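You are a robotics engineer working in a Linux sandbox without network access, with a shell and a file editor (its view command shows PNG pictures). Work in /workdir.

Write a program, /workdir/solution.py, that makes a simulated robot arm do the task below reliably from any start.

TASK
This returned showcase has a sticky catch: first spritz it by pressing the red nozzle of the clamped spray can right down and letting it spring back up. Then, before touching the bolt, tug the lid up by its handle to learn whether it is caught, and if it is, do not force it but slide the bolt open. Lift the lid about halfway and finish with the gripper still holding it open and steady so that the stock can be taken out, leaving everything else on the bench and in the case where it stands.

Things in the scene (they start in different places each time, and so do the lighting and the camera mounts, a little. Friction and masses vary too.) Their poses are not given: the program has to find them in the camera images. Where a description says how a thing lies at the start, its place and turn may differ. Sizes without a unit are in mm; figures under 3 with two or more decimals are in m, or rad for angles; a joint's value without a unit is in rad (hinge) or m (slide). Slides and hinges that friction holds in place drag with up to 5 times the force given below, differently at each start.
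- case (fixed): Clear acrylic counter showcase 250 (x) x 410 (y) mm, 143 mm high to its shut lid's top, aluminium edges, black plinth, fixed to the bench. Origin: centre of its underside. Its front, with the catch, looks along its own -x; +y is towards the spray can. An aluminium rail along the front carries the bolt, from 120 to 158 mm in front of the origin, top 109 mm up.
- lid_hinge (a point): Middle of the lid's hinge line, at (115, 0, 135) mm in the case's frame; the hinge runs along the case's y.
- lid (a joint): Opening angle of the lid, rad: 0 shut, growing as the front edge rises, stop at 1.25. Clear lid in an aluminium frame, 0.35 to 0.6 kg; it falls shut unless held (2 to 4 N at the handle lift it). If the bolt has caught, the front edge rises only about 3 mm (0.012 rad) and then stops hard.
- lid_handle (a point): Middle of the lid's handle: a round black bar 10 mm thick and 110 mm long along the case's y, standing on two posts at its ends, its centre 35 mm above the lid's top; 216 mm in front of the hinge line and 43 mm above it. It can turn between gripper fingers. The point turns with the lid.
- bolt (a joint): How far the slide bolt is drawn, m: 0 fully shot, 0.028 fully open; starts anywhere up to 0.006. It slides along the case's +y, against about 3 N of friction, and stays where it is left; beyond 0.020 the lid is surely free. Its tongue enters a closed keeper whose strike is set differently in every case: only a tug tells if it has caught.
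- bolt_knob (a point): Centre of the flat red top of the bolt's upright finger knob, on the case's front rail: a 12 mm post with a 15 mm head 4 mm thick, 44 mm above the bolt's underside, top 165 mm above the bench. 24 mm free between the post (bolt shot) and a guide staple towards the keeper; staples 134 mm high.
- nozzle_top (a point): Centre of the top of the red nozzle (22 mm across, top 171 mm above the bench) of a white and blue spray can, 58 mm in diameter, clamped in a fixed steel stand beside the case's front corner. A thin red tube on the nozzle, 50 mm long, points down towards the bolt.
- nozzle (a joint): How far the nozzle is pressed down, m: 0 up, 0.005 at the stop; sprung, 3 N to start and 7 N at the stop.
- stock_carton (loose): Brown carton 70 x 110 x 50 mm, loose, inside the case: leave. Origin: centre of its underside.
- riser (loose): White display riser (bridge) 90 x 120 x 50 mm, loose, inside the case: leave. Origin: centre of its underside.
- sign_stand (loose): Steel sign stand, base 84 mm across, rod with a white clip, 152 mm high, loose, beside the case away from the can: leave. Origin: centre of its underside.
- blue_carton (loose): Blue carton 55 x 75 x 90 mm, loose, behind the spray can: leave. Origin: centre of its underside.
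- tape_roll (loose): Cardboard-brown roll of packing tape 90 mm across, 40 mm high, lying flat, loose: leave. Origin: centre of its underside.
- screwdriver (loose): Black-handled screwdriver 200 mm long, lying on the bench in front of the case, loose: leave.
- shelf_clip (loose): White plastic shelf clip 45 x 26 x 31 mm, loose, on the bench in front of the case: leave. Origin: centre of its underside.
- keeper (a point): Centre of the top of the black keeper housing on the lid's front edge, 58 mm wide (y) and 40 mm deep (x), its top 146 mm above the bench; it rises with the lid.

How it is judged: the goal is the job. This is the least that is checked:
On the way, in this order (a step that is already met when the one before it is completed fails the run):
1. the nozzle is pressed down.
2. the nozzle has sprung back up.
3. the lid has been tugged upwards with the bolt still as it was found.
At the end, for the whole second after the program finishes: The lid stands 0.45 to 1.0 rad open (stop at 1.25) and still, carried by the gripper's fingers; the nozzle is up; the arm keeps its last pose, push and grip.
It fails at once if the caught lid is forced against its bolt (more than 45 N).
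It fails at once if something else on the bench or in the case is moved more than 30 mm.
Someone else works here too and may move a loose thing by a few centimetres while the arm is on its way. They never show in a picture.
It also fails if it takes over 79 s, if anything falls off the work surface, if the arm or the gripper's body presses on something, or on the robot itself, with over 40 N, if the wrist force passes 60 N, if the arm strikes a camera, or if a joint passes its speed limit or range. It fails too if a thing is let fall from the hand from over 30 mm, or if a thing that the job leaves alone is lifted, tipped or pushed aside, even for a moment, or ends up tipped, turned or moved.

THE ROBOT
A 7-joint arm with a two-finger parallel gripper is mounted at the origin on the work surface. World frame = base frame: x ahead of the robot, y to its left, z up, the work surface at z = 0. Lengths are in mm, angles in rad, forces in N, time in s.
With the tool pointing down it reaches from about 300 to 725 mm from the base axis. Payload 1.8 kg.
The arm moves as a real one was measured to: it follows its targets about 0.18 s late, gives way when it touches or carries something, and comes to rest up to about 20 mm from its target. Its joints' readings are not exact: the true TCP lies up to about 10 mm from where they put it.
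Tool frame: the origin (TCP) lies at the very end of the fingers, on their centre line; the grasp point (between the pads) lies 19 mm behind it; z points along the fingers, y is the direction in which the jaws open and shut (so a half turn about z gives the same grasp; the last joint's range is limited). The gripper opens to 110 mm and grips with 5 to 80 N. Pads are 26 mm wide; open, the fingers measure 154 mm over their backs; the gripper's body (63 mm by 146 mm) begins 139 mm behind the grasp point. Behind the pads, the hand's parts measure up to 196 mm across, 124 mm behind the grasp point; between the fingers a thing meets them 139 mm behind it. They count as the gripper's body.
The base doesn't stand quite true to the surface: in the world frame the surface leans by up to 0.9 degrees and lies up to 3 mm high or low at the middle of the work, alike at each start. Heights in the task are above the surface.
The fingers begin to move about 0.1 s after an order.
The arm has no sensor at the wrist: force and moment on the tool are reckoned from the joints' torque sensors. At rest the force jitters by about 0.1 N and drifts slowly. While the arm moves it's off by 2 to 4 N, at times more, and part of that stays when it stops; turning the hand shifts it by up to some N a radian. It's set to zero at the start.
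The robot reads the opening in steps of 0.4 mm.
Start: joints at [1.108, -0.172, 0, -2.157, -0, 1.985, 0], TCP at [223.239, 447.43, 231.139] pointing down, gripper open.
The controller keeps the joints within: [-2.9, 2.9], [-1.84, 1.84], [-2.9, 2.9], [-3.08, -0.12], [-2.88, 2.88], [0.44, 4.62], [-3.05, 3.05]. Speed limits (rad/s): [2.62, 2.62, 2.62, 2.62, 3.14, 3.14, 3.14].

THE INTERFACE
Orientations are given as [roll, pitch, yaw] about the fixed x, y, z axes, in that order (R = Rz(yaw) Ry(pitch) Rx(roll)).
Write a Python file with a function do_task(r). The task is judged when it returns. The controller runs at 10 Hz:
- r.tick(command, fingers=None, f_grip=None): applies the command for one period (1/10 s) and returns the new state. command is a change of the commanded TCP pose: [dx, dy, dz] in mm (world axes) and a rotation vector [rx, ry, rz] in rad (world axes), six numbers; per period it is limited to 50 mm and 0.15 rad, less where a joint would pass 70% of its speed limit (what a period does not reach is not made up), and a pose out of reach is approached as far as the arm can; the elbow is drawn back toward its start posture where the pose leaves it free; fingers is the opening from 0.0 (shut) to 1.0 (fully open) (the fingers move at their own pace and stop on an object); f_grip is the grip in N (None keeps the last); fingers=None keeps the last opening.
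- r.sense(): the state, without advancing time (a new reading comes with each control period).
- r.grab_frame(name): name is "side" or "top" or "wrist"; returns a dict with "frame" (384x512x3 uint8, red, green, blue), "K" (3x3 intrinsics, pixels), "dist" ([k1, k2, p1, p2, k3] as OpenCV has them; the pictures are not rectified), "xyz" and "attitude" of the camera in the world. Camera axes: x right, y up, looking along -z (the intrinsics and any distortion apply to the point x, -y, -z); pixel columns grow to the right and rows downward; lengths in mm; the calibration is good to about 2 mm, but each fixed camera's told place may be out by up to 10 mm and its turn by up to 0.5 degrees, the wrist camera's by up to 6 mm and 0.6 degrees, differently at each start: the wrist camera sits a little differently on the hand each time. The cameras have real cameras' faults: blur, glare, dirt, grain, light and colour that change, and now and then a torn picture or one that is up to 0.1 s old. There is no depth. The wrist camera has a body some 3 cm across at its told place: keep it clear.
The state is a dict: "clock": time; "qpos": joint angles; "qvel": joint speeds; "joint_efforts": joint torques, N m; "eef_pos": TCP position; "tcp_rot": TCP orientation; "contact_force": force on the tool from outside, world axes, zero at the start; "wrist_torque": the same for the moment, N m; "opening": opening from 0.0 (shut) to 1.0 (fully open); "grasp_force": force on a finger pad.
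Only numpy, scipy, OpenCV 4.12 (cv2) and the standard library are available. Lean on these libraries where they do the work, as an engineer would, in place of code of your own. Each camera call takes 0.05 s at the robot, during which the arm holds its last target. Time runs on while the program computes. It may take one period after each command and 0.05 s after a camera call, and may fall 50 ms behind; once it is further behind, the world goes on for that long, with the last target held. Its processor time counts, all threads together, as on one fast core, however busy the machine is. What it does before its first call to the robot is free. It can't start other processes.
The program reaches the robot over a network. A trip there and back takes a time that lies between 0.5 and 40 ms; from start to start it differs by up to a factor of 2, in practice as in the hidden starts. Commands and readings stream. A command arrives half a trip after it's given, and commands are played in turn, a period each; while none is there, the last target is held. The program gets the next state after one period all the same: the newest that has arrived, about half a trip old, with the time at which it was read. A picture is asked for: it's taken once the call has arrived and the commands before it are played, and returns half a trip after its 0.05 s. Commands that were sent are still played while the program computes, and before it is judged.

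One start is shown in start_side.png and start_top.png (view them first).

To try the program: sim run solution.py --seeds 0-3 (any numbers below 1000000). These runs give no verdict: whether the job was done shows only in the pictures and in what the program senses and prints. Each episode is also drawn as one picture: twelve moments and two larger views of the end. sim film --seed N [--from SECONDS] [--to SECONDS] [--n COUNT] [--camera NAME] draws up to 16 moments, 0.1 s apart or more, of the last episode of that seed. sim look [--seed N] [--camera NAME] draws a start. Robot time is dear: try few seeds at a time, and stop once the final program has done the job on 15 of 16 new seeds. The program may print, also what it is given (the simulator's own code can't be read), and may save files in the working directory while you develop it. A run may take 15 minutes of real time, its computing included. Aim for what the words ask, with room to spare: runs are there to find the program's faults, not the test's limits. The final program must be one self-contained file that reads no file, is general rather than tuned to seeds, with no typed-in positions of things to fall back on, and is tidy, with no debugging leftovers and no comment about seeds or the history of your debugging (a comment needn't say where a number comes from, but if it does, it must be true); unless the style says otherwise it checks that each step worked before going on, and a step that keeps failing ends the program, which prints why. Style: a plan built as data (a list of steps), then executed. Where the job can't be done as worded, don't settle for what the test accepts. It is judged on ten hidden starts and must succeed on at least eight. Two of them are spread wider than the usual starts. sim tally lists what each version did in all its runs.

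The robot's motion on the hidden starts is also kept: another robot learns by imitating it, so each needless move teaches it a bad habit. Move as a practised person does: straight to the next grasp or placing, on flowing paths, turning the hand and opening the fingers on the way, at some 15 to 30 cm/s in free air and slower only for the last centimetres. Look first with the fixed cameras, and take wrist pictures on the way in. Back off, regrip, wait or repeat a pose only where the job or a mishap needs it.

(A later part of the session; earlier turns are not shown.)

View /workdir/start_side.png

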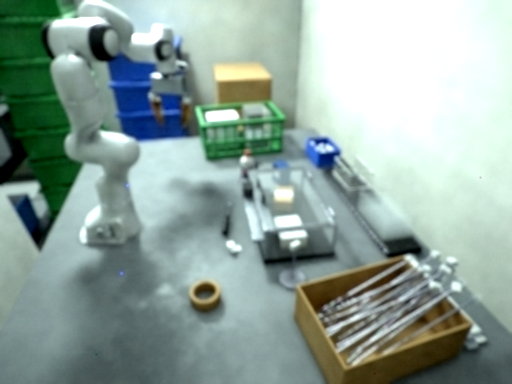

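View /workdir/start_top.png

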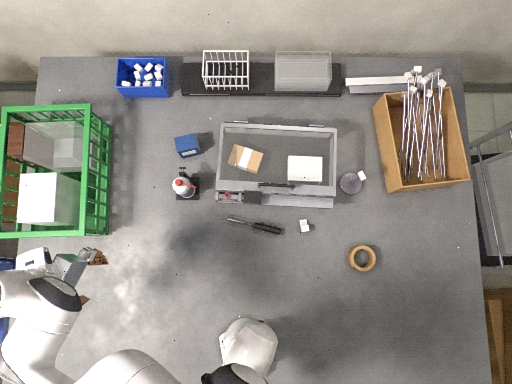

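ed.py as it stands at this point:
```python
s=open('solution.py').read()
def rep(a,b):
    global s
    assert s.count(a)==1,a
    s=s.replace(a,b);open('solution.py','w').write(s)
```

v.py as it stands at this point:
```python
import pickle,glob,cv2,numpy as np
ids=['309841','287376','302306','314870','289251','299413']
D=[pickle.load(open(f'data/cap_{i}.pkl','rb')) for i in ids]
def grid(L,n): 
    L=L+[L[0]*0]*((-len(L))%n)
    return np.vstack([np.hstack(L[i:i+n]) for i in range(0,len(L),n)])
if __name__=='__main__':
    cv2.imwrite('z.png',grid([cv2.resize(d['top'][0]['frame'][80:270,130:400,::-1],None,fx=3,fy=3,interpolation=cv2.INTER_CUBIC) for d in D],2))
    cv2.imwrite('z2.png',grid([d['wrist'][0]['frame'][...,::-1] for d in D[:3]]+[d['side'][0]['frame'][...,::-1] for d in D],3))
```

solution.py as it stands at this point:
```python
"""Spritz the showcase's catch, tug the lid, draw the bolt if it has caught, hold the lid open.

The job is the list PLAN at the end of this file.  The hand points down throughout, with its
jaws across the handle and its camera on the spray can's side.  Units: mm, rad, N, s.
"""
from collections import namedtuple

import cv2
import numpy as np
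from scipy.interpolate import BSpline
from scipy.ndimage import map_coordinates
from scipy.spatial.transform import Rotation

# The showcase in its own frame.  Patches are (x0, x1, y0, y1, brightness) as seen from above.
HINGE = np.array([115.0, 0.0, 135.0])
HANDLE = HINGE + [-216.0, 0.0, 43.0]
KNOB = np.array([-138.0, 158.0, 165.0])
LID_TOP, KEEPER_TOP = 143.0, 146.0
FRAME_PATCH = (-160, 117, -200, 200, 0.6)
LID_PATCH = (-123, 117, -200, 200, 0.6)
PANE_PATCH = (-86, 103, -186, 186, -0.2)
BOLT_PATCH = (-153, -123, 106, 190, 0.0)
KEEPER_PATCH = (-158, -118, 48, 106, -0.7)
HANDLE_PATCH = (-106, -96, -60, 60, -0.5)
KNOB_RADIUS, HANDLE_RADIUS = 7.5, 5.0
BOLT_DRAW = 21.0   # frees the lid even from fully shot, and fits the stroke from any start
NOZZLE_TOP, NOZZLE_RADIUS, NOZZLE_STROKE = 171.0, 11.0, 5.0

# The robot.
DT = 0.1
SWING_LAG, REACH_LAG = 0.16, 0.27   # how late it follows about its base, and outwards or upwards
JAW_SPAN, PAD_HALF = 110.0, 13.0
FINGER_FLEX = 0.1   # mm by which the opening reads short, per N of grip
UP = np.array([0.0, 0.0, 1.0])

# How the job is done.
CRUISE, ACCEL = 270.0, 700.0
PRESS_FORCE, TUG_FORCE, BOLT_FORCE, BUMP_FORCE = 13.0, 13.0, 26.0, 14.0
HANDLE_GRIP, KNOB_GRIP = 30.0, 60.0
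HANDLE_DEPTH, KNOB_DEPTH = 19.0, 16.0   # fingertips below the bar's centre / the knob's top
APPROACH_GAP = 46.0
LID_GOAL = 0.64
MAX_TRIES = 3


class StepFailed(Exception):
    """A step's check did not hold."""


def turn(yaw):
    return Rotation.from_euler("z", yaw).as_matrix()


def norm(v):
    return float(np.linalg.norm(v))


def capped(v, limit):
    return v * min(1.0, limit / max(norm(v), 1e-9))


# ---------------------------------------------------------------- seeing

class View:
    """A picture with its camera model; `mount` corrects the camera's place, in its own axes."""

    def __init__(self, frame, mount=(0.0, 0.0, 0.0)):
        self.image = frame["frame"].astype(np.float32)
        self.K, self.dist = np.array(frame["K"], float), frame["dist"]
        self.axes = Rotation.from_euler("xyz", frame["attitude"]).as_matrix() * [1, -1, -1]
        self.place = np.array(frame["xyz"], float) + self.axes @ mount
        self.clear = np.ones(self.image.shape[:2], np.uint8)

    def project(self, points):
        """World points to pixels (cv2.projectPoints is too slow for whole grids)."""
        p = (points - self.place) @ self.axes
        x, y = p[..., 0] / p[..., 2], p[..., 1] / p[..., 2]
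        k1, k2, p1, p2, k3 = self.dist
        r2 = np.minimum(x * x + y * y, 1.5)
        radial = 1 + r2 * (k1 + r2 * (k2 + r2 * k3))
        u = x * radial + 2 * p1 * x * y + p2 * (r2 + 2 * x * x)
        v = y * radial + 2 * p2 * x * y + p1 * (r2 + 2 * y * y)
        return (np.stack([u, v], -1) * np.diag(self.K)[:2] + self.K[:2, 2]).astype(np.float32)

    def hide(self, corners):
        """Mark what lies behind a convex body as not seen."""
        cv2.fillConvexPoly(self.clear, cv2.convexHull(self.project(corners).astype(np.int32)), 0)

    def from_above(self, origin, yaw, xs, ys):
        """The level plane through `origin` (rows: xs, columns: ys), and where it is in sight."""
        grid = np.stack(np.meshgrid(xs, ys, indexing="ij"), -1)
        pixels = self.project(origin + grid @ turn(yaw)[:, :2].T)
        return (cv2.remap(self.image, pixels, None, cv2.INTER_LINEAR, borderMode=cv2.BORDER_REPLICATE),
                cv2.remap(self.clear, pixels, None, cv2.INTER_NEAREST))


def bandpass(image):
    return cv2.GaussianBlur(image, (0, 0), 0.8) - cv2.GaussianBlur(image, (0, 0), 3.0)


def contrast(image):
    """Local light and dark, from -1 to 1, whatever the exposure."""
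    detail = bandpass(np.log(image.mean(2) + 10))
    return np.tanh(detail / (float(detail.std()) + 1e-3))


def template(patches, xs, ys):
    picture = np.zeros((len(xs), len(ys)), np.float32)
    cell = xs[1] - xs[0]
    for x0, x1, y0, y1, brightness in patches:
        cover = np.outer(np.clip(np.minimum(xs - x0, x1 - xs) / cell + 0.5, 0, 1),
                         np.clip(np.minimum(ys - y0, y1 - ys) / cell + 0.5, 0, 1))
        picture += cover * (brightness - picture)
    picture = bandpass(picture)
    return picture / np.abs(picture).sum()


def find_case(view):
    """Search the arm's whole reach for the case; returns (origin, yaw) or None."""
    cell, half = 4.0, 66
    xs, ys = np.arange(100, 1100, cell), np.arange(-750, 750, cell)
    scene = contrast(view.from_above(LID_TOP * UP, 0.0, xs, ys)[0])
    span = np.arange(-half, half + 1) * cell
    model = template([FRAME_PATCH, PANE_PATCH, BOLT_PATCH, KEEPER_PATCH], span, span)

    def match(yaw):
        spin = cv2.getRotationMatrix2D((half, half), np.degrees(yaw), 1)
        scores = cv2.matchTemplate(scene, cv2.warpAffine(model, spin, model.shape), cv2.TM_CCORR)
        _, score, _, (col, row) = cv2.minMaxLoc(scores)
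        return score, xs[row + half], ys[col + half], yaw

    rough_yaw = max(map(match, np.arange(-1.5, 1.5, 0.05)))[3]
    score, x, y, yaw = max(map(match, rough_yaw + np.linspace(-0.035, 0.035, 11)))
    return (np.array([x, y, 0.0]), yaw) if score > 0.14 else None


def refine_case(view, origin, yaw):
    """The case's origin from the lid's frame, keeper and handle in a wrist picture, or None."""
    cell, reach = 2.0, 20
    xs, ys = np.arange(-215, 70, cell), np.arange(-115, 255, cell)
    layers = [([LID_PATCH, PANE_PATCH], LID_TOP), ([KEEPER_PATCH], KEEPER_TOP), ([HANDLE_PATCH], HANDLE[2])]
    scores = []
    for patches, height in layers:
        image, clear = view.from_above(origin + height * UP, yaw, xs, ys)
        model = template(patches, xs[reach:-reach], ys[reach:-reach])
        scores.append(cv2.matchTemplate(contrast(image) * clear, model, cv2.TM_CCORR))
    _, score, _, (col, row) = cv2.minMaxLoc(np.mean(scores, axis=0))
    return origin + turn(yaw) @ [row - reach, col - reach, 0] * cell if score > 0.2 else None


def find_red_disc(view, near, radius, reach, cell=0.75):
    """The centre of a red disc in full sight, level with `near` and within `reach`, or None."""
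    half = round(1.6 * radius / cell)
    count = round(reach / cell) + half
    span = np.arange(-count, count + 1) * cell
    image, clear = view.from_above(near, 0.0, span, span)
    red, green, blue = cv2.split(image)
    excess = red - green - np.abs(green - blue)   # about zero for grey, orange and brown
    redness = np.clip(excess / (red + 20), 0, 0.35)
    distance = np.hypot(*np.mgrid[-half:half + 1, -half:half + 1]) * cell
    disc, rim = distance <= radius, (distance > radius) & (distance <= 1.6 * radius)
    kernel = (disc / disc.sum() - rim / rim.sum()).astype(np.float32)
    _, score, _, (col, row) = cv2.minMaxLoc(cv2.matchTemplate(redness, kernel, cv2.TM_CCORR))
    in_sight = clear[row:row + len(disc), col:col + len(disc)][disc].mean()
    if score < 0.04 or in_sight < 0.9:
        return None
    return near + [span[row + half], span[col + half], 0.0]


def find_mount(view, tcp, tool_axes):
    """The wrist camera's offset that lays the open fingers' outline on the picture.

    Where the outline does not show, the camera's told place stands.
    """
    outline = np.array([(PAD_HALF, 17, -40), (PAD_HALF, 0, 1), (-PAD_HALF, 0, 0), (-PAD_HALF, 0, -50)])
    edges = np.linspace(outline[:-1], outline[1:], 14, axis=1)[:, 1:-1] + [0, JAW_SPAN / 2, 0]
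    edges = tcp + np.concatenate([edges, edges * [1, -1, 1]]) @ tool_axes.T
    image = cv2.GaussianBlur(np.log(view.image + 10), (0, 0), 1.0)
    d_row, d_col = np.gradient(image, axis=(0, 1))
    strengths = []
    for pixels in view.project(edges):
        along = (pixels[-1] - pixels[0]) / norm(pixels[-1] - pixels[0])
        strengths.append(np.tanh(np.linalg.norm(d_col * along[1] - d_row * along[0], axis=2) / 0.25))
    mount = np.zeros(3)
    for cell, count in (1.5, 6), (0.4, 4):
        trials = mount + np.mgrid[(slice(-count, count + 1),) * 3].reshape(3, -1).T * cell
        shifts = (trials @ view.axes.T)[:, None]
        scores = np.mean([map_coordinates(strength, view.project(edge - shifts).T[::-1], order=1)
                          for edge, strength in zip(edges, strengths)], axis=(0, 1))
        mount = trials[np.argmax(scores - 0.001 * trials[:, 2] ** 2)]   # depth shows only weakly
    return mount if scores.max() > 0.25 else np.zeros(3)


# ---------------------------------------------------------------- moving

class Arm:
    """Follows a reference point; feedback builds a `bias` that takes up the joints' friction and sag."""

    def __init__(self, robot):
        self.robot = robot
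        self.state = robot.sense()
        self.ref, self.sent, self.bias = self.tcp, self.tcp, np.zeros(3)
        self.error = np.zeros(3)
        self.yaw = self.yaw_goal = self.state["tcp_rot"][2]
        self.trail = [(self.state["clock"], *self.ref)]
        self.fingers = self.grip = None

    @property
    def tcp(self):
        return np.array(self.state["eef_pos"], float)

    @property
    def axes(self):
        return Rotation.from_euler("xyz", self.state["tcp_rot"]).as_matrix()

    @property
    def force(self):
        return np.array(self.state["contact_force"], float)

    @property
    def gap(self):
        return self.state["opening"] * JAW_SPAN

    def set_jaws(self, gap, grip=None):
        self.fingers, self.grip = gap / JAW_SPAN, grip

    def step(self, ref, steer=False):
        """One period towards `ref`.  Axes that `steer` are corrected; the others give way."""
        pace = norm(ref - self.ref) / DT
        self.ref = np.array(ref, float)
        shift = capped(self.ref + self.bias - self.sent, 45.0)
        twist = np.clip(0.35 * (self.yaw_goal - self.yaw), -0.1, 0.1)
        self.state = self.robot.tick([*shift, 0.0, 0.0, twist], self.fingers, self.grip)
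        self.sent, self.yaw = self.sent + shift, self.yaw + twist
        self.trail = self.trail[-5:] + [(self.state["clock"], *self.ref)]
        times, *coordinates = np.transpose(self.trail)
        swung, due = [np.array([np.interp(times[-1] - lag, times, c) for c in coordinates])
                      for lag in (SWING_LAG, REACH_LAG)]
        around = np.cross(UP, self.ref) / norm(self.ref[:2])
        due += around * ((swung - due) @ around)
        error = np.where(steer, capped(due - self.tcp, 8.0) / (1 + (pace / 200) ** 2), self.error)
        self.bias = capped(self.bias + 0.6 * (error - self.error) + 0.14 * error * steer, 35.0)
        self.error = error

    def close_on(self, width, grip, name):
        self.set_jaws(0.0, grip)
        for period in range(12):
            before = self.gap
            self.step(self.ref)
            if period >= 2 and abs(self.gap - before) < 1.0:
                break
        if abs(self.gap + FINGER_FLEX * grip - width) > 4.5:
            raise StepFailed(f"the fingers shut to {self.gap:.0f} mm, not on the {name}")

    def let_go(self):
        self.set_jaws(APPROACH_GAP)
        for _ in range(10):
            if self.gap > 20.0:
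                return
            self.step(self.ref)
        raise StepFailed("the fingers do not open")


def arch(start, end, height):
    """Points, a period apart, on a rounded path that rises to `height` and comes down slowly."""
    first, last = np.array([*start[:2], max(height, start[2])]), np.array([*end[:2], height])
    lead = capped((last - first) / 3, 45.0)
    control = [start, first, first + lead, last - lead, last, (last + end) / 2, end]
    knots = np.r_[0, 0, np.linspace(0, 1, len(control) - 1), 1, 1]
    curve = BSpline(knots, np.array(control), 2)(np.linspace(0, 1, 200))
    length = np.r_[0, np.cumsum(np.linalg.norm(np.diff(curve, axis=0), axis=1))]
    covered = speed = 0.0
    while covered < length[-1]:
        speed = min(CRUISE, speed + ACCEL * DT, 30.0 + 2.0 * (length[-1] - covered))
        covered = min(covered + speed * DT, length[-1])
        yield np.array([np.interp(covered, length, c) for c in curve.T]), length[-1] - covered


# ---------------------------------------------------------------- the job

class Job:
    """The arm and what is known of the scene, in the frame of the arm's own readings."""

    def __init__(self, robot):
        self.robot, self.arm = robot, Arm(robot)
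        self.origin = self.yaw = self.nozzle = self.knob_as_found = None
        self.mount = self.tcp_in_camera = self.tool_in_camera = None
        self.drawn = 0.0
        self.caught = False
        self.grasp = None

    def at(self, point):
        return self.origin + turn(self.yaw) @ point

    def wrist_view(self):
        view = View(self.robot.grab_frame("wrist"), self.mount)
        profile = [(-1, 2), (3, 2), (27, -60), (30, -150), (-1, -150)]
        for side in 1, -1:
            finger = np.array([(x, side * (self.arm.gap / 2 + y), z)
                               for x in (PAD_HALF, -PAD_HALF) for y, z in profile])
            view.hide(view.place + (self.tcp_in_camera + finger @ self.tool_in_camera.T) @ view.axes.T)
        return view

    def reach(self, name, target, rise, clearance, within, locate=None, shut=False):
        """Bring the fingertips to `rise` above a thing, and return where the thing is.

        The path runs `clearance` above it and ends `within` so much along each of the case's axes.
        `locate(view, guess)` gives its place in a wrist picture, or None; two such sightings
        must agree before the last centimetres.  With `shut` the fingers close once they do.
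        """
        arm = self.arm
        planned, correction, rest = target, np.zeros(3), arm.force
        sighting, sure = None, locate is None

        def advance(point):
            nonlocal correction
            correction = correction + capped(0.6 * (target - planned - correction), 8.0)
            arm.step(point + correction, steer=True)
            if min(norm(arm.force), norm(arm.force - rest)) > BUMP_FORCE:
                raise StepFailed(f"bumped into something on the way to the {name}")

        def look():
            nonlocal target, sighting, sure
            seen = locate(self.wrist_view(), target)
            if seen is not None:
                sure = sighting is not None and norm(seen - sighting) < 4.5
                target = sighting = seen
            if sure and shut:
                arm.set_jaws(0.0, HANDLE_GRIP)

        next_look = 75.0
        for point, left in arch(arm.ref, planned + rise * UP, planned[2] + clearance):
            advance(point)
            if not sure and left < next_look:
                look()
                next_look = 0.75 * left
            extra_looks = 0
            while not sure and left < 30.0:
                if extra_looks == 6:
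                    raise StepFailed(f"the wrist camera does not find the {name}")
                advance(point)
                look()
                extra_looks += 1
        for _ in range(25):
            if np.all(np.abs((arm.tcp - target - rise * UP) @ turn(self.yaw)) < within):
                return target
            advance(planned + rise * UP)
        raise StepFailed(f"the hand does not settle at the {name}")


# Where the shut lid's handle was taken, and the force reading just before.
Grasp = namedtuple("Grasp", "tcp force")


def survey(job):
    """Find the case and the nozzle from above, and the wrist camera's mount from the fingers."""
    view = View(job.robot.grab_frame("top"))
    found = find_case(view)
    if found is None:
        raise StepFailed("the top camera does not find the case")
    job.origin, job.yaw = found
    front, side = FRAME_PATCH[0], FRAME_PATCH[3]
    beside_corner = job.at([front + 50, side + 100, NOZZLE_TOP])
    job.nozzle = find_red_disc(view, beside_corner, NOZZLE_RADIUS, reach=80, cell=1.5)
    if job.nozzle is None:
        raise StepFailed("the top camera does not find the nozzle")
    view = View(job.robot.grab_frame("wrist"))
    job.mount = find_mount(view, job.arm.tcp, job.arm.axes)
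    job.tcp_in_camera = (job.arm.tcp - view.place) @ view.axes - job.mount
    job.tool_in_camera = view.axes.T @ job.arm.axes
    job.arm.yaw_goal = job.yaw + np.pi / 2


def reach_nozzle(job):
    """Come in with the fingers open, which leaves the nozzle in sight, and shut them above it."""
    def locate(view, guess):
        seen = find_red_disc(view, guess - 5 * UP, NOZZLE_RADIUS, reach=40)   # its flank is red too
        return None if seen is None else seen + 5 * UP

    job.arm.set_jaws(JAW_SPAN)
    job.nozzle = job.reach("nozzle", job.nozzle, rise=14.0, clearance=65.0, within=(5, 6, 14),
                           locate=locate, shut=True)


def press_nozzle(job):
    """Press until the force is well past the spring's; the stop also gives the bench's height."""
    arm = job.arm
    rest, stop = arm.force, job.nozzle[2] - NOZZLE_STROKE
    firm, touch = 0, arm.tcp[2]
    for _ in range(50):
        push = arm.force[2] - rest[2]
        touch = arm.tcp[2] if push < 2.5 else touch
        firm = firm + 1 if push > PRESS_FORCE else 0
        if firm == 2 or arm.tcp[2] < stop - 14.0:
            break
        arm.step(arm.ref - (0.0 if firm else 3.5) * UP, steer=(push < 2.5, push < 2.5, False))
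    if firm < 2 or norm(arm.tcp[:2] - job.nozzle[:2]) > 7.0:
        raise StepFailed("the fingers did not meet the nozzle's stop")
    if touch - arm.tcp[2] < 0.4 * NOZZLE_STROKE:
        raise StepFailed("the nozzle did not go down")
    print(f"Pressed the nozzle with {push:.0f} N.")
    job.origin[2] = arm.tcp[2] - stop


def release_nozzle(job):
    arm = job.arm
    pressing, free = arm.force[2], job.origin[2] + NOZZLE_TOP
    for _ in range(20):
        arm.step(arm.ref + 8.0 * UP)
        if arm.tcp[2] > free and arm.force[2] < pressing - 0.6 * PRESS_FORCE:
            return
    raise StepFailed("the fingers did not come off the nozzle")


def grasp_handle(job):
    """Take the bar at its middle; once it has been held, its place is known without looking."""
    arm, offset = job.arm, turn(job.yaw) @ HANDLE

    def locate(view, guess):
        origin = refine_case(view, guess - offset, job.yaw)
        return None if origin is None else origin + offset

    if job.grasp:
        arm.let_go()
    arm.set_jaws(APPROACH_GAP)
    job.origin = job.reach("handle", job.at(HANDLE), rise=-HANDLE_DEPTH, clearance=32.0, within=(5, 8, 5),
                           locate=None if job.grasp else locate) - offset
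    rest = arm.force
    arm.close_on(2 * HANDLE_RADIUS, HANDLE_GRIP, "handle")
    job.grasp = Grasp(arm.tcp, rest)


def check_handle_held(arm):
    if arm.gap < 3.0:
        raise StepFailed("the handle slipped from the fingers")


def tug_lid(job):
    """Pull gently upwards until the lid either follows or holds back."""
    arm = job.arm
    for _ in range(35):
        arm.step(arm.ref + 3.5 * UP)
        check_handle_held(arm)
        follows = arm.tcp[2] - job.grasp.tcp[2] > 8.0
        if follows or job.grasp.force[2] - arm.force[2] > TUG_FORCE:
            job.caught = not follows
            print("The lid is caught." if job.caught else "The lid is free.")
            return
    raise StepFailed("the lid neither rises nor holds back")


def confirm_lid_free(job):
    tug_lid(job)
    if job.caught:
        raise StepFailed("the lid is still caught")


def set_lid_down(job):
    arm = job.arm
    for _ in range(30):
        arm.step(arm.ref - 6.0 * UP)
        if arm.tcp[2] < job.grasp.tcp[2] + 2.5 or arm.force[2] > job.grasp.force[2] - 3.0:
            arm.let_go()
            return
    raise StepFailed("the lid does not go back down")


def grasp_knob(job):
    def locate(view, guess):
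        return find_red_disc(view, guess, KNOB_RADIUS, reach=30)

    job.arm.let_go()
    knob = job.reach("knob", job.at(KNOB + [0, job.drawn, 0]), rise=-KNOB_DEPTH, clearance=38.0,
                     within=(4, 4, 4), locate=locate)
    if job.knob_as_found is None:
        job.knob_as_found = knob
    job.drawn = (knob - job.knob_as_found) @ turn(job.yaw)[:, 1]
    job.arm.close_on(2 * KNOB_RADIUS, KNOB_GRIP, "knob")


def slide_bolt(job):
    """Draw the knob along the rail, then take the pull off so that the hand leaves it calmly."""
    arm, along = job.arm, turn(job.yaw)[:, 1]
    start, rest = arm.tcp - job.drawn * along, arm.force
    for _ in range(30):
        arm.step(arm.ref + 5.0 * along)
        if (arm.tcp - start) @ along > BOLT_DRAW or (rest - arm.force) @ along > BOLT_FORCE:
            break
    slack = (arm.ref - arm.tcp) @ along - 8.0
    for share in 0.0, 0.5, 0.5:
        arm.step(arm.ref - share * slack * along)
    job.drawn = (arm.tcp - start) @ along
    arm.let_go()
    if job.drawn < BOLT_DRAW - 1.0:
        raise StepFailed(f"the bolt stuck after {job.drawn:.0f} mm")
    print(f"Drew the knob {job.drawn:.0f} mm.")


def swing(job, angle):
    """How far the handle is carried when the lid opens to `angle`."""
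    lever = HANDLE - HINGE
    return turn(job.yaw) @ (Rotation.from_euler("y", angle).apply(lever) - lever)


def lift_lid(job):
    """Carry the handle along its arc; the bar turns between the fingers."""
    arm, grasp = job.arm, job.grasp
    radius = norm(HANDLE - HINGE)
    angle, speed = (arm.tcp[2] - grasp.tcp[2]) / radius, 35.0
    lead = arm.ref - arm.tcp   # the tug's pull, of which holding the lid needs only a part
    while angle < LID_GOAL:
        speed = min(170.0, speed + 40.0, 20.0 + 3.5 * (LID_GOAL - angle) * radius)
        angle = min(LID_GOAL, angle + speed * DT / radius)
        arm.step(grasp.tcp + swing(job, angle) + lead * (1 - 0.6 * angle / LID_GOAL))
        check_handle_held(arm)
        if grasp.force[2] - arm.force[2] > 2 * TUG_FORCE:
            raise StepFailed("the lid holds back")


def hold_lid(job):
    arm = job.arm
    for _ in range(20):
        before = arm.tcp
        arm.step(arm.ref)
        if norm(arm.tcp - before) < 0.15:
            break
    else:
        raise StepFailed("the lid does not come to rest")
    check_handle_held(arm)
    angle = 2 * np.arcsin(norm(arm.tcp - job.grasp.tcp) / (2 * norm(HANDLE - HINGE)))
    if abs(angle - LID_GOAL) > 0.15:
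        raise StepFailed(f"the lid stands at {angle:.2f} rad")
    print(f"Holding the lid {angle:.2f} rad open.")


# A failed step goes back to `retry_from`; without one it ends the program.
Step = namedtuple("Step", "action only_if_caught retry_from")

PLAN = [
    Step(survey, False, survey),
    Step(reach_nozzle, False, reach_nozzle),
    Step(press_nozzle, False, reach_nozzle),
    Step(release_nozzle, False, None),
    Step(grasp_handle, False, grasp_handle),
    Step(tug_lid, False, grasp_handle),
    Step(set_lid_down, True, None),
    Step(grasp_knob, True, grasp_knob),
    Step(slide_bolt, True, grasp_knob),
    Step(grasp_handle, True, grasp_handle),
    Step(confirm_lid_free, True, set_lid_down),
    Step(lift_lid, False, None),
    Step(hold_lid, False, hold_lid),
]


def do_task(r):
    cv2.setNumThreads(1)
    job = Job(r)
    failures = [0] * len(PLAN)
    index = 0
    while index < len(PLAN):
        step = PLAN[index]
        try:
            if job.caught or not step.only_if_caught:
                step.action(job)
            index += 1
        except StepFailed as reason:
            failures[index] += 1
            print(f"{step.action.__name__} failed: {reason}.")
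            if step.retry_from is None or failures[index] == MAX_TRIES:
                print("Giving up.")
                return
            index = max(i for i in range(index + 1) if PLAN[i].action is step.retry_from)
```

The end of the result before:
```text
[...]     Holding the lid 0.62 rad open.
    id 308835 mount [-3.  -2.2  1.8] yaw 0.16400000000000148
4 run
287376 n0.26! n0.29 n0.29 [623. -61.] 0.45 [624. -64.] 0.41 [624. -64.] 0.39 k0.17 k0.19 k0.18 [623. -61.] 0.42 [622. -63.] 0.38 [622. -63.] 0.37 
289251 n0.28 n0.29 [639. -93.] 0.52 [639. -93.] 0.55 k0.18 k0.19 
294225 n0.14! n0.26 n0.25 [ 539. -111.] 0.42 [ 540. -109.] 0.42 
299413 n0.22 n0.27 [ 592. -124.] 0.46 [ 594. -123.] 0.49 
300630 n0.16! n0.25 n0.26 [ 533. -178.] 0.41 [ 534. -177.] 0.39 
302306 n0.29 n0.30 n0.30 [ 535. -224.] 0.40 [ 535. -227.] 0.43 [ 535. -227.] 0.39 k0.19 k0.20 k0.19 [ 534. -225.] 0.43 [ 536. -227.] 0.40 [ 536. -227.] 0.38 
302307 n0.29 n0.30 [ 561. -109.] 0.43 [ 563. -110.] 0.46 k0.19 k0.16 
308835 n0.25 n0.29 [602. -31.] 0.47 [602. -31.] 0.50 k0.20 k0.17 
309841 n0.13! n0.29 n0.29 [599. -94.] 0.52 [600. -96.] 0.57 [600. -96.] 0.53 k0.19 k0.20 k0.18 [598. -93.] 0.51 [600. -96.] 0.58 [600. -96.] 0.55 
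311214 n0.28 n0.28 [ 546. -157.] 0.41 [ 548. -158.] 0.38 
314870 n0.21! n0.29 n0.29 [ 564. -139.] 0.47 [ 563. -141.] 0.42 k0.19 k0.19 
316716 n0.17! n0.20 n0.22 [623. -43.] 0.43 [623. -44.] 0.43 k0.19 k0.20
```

```bash
cd /workdir; python3 - <<'E'
from ed import rep
rep('''    job.nozzle = job.reach("nozzle", job.nozzle, rise=14.0, clearance=65.0, within=(5, 6, 14),
                           locate=locate, shut=True)
''','''    nozzle = job.reach("nozzle", job.nozzle, rise=14.0, clearance=65.0, within=(5, 6, 14),
                       locate=locate, shut=True)
    job.origin += nozzle - job.nozzle   # the top camera's error is much the same for the case
    job.nozzle = nozzle
''')
E
sed -n 1,42p solution.py; sim run solution.py --seeds 2000-2007
```

```text
"""Spritz the showcase's catch, tug the lid, draw the bolt if it has caught, hold the lid open.

The job is the list PLAN at the end of this file.  The hand points down throughout, with its
jaws across the handle and its camera on the spray can's side.  Units: mm, rad, N, s.
"""
from collections import namedtuple

import cv2
import numpy as np
from scipy.interpolate import BSpline
from scipy.ndimage import map_coordinates
from scipy.spatial.transform import Rotation

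# The showcase in its own frame.  Patches are (x0, x1, y0, y1, brightness) as seen from above.
HINGE = np.array([115.0, 0.0, 135.0])
HANDLE = HINGE + [-216.0, 0.0, 43.0]
KNOB = np.array([-138.0, 158.0, 165.0])
LID_TOP, KEEPER_TOP = 143.0, 146.0
FRAME_PATCH = (-160, 117, -200, 200, 0.6)
LID_PATCH = (-123, 117, -200, 200, 0.6)
PANE_PATCH = (-86, 103, -186, 186, -0.2)
BOLT_PATCH = (-153, -123, 106, 190, 0.0)
KEEPER_PATCH = (-158, -118, 48, 106, -0.7)
HANDLE_PATCH = (-106, -96, -60, 60, -0.5)
KNOB_RADIUS, HANDLE_RADIUS = 7.5, 5.0
BOLT_DRAW = 21.0   # frees the lid even from fully shot, and fits the stroke from any start
NOZZLE_TOP, NOZZLE_RADIUS, NOZZLE_STROKE = 171.0, 11.0, 5.0

# The robot.
DT = 0.1
SWING_LAG, REACH_LAG = 0.16, 0.27   # how late it follows about its base, and outwards or upwards
JAW_SPAN, PAD_HALF = 110.0, 13.0
FINGER_FLEX = 0.1   # mm by which the opening reads short, per N of grip
UP = np.array([0.0, 0.0, 1.0])

# How the job is done.
CRUISE, ACCEL = 270.0, 700.0
PRESS_FORCE, TUG_FORCE, BOLT_FORCE, BUMP_FORCE = 13.0, 13.0, 26.0, 14.0
HANDLE_GRIP, KNOB_GRIP = 30.0, 60.0
HANDLE_DEPTH, KNOB_DEPTH = 19.0, 16.0   # fingertips below the bar's centre / the knob's top
APPROACH_GAP = 46.0
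LID_GOAL = 0.64
seed 2000: ran (10.97 s, 0.06 s of it while the program computed)
  peaks (forces smoothed over 0.04 s; joint_speed as a share of its limit): {'wrist_N': 16.54, 'joint_speed': 0.48}
  printed:
    Pressed the nozzle with 16 N.
    The lid is free.
    Holding the lid 0.62 rad open.
seed 2001: ran (19.59 s, 0.07 s of it while the program computed)
  peaks (forces smoothed over 0.04 s; joint_speed as a share of its limit): {'wrist_N': 18.24, 'joint_speed': 0.47}
  printed:
    Pressed the nozzle with 16 N.
    The lid is caught.
    Drew the knob 24 mm.
    The lid is free.
    Holding the lid 0.62 rad open.
seed 2002: ran (11.27 s, 0.06 s of it while the program computed)
  peaks (forces smoothed over 0.04 s; joint_speed as a share of its limit): {'wrist_N': 16.27, 'joint_speed': 0.3}
  printed:
    Pressed the nozzle with 16 N.
    The lid is free.
    Holding the lid 0.62 rad open.
seed 2003: ran (10.87 s, 0.06 s of it while the program computed)
  peaks (forces smoothed over 0.04 s; joint_speed as a share of its limit): {'wrist_N': 17.76, 'joint_speed': 0.45}
  printed:
    Pressed the nozzle with 17 N.
    The lid is free.
    Holding the lid 0.61 rad open.
seed 2004: ran (11.37 s, 0.05 s of it while the program computed)
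  peaks (forces smoothed over 0.04 s; joint_speed as a share of its limit): {'wrist_N': 13.85, 'joint_speed': 0.21}
  printed:
    Pressed the nozzle with 14 N.
    The lid is free.
    Holding the lid 0.61 rad open.
seed 2005: ran (11.17 s, 0.06 s of it while the program computed)
  peaks (forces smoothed over 0.04 s; joint_speed as a share of its limit): {'wrist_N': 14.72, 'joint_speed': 0.27}
  printed:
    Pressed the nozzle with 15 N.
    The lid is free.
    Holding the lid 0.62 rad open.
seed 2006: ran (11.67 s, 0.06 s of it while the program computed)
  peaks (forces smoothed over 0.04 s; joint_speed as a share of its limit): {'wrist_N': 16.7, 'joint_speed': 0.24}
  printed:
    Pressed the nozzle with 16 N.
    The lid is free.
    Holding the lid 0.62 rad open.
seed 2007: ran (11.32 s, 0.06 s of it while the program computed)
  peaks (forces smoothed over 0.04 s; joint_speed as a share of its limit): {'wrist_N': 16.72, 'joint_speed': 0.25}
  printed:
    Pressed the nozzle with 16 N.
    The lid is free.
    Holding the lid 0.62 rad open.
seed 2000 drawn, picture: /workdir/pics/film_30_2000.png
seed 2001 drawn, picture: /workdir/pics/film_30_2001.png
seed 2002 drawn, picture: /workdir/pics/film_30_2002.png
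seed 2003 drawn, picture: /workdir/pics/film_30_2003.png
seed 2004 drawn, picture: /workdir/pics/film_30_2004.png
seed 2005 drawn, picture: /workdir/pics/film_30_2005.png
seed 2006 drawn, picture: /workdir/pics/film_30_2006.png
seed 2007 drawn, picture: /workdir/pics/film_30_2007.png
8 run
```

```bash
cd /workdir; sim run solution.py --seeds 2008-2015 | grep -v drawn,; sim tally; python3 -c "
from v import *
L=[cv2.resize(cv2.imread(glob.glob(f'pics/film_*_{s}.png')[0])[675:],(660,248),interpolation=cv2.INTER_AREA) for s in range(2000,2016)]
cv2.imwrite('z.png',grid(L,3))"
```

View /workdir/z.png

```text
seed 2008: ran (19.52 s, 0.06 s of it while the program computed)
  peaks (forces smoothed over 0.04 s; joint_speed as a share of its limit): {'wrist_N': 16.46, 'joint_speed': 0.32}
  printed:
    Pressed the nozzle with 15 N.
    The lid is caught.
    Drew the knob 27 mm.
    The lid is free.
    Holding the lid 0.62 rad open.
seed 2009: ran (19.22 s, 0.05 s of it while the program computed)
  peaks (forces smoothed over 0.04 s; joint_speed as a share of its limit): {'wrist_N': 17.77, 'joint_speed': 0.46}
  printed:
    Pressed the nozzle with 17 N.
    The lid is caught.
    Drew the knob 28 mm.
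    The lid is free.
    Holding the lid 0.62 rad open.
seed 2010: ran (18.97 s, 0.05 s of it while the program computed)
  peaks (forces smoothed over 0.04 s; joint_speed as a share of its limit): {'wrist_N': 16.14, 'joint_speed': 0.46}
  printed:
    Pressed the nozzle with 13 N.
    The lid is caught.
    Drew the knob 24 mm.
    The lid is free.
    Holding the lid 0.62 rad open.
seed 2011: ran (11.47 s, 0.06 s of it while the program computed)
  peaks (forces smoothed over 0.04 s; joint_speed as a share of its limit): {'wrist_N': 16.7, 'joint_speed': 0.24}
  printed:
    Pressed the nozzle with 16 N.
    The lid is free.
    Holding the lid 0.62 rad open.
seed 2012: ran (11.92 s, 0.06 s of it while the program computed)
  peaks (forces smoothed over 0.04 s; joint_speed as a share of its limit): {'wrist_N': 17.29, 'joint_speed': 0.22}
  printed:
    Pressed the nozzle with 17 N.
    The lid is free.
    Holding the lid 0.63 rad open.
seed 2013: ran (10.87 s, 0.06 s of it while the program computed)
  peaks (forces smoothed over 0.04 s; joint_speed as a share of its limit): {'wrist_N': 17.61, 'joint_speed': 0.47}
  printed:
    Pressed the nozzle with 16 N.
    The lid is free.
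    Holding the lid 0.62 rad open.
seed 2014: ran (19.47 s, 0.05 s of it while the program computed)
  peaks (forces smoothed over 0.04 s; joint_speed as a share of its limit): {'wrist_N': 16.37, 'joint_speed': 0.47}
  printed:
    Pressed the nozzle with 17 N.
    The lid is caught.
    Drew the knob 26 mm.
    The lid is free.
    Holding the lid 0.63 rad open.
seed 2015: ran (19.07 s, 0.05 s of it while the program computed)
  peaks (forces smoothed over 0.04 s; joint_speed as a share of its limit): {'wrist_N': 16.61, 'joint_speed': 0.45}
  printed:
    Pressed the nozzle with 16 N.
    The lid is caught.
    Drew the knob 26 mm.
    The lid is free.
    Holding the lid 0.63 rad open.
8 run
version 1, cap.py: 6 runs, on seeds 0-5; peak wrist force 0 N, highest fall 0 mm, largest shift of a thing to be left alone 0 mm
version 2, ex.py: 2 runs, on seeds 1-2; peak wrist force 3 N, highest fall 0 mm, largest shift of a thing to be left alone 0 mm
version 3, dev.py: 1 runs, on seeds 1; peak wrist force 15 N, highest fall 0 mm, largest shift of a thing to be left alone 0 mm
version 4, dev.py: 4 runs, on seeds 0-3; peak wrist force 17 N, highest fall 0 mm, largest shift of a thing to be left alone 0 mm
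version 5, dev.py: 5 runs, on seeds 3-5,11,18; peak wrist force 18 N, highest fall 0 mm, largest shift of a thing to be left alone 0 mm
version 6, dev.py: 4 runs, on seeds 100-103; peak wrist force 18 N, highest fall 0 mm, largest shift of a thing to be left alone 0 mm
version 7, solution.py as it stands: 16 runs, on seeds 2000-2015; peak wrist force 18 N, highest fall 0 mm, largest shift of a thing to be left alone 0 mm
```

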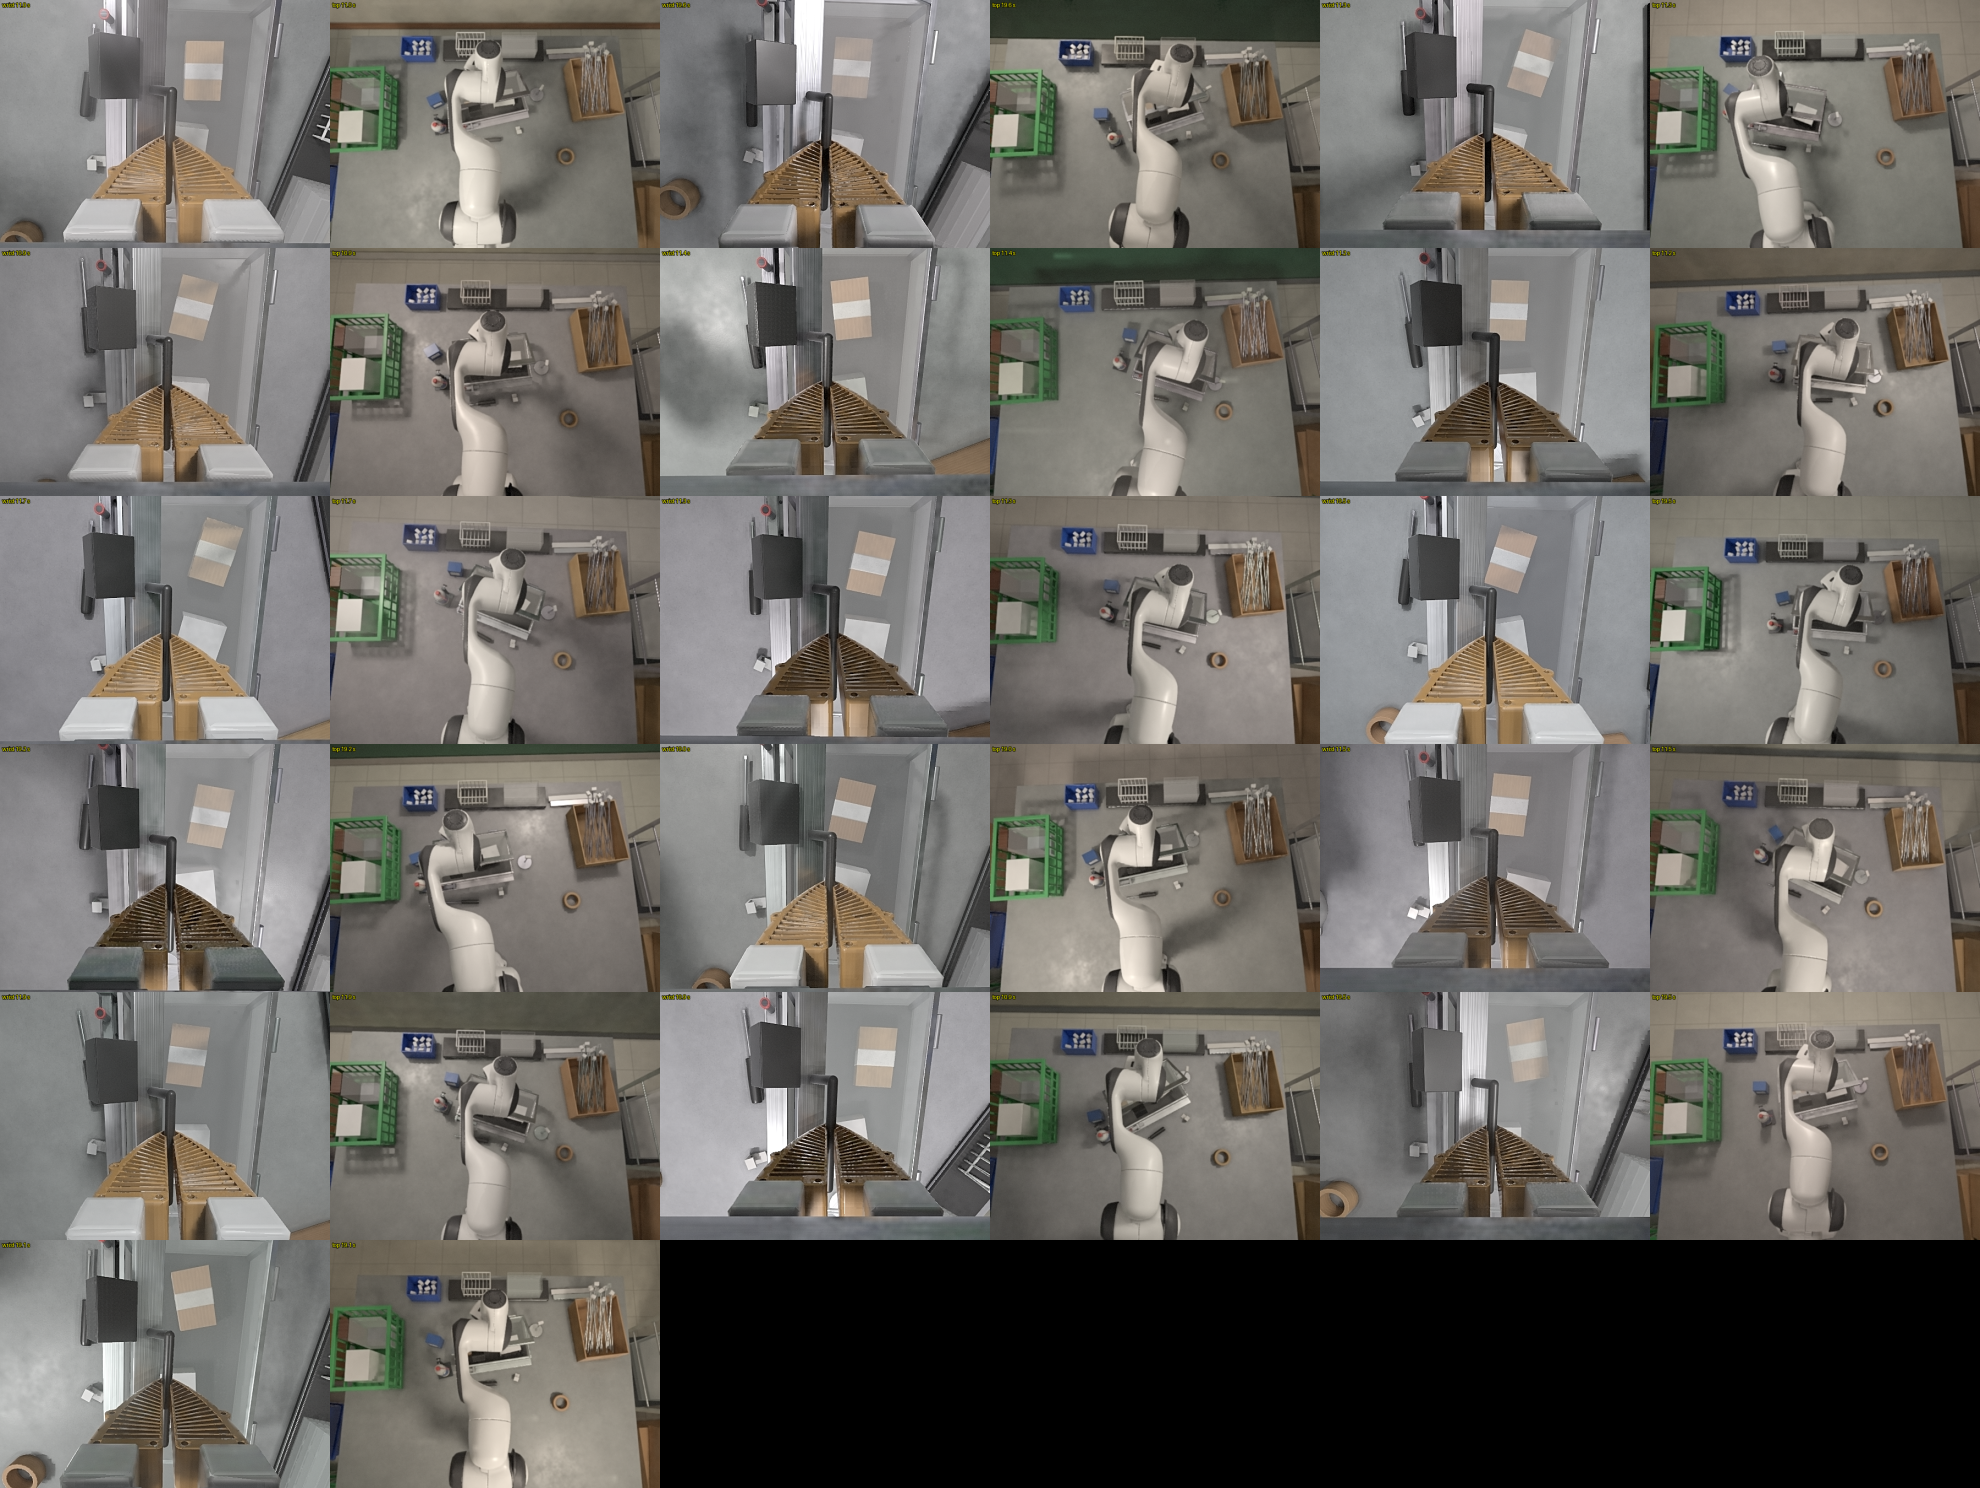

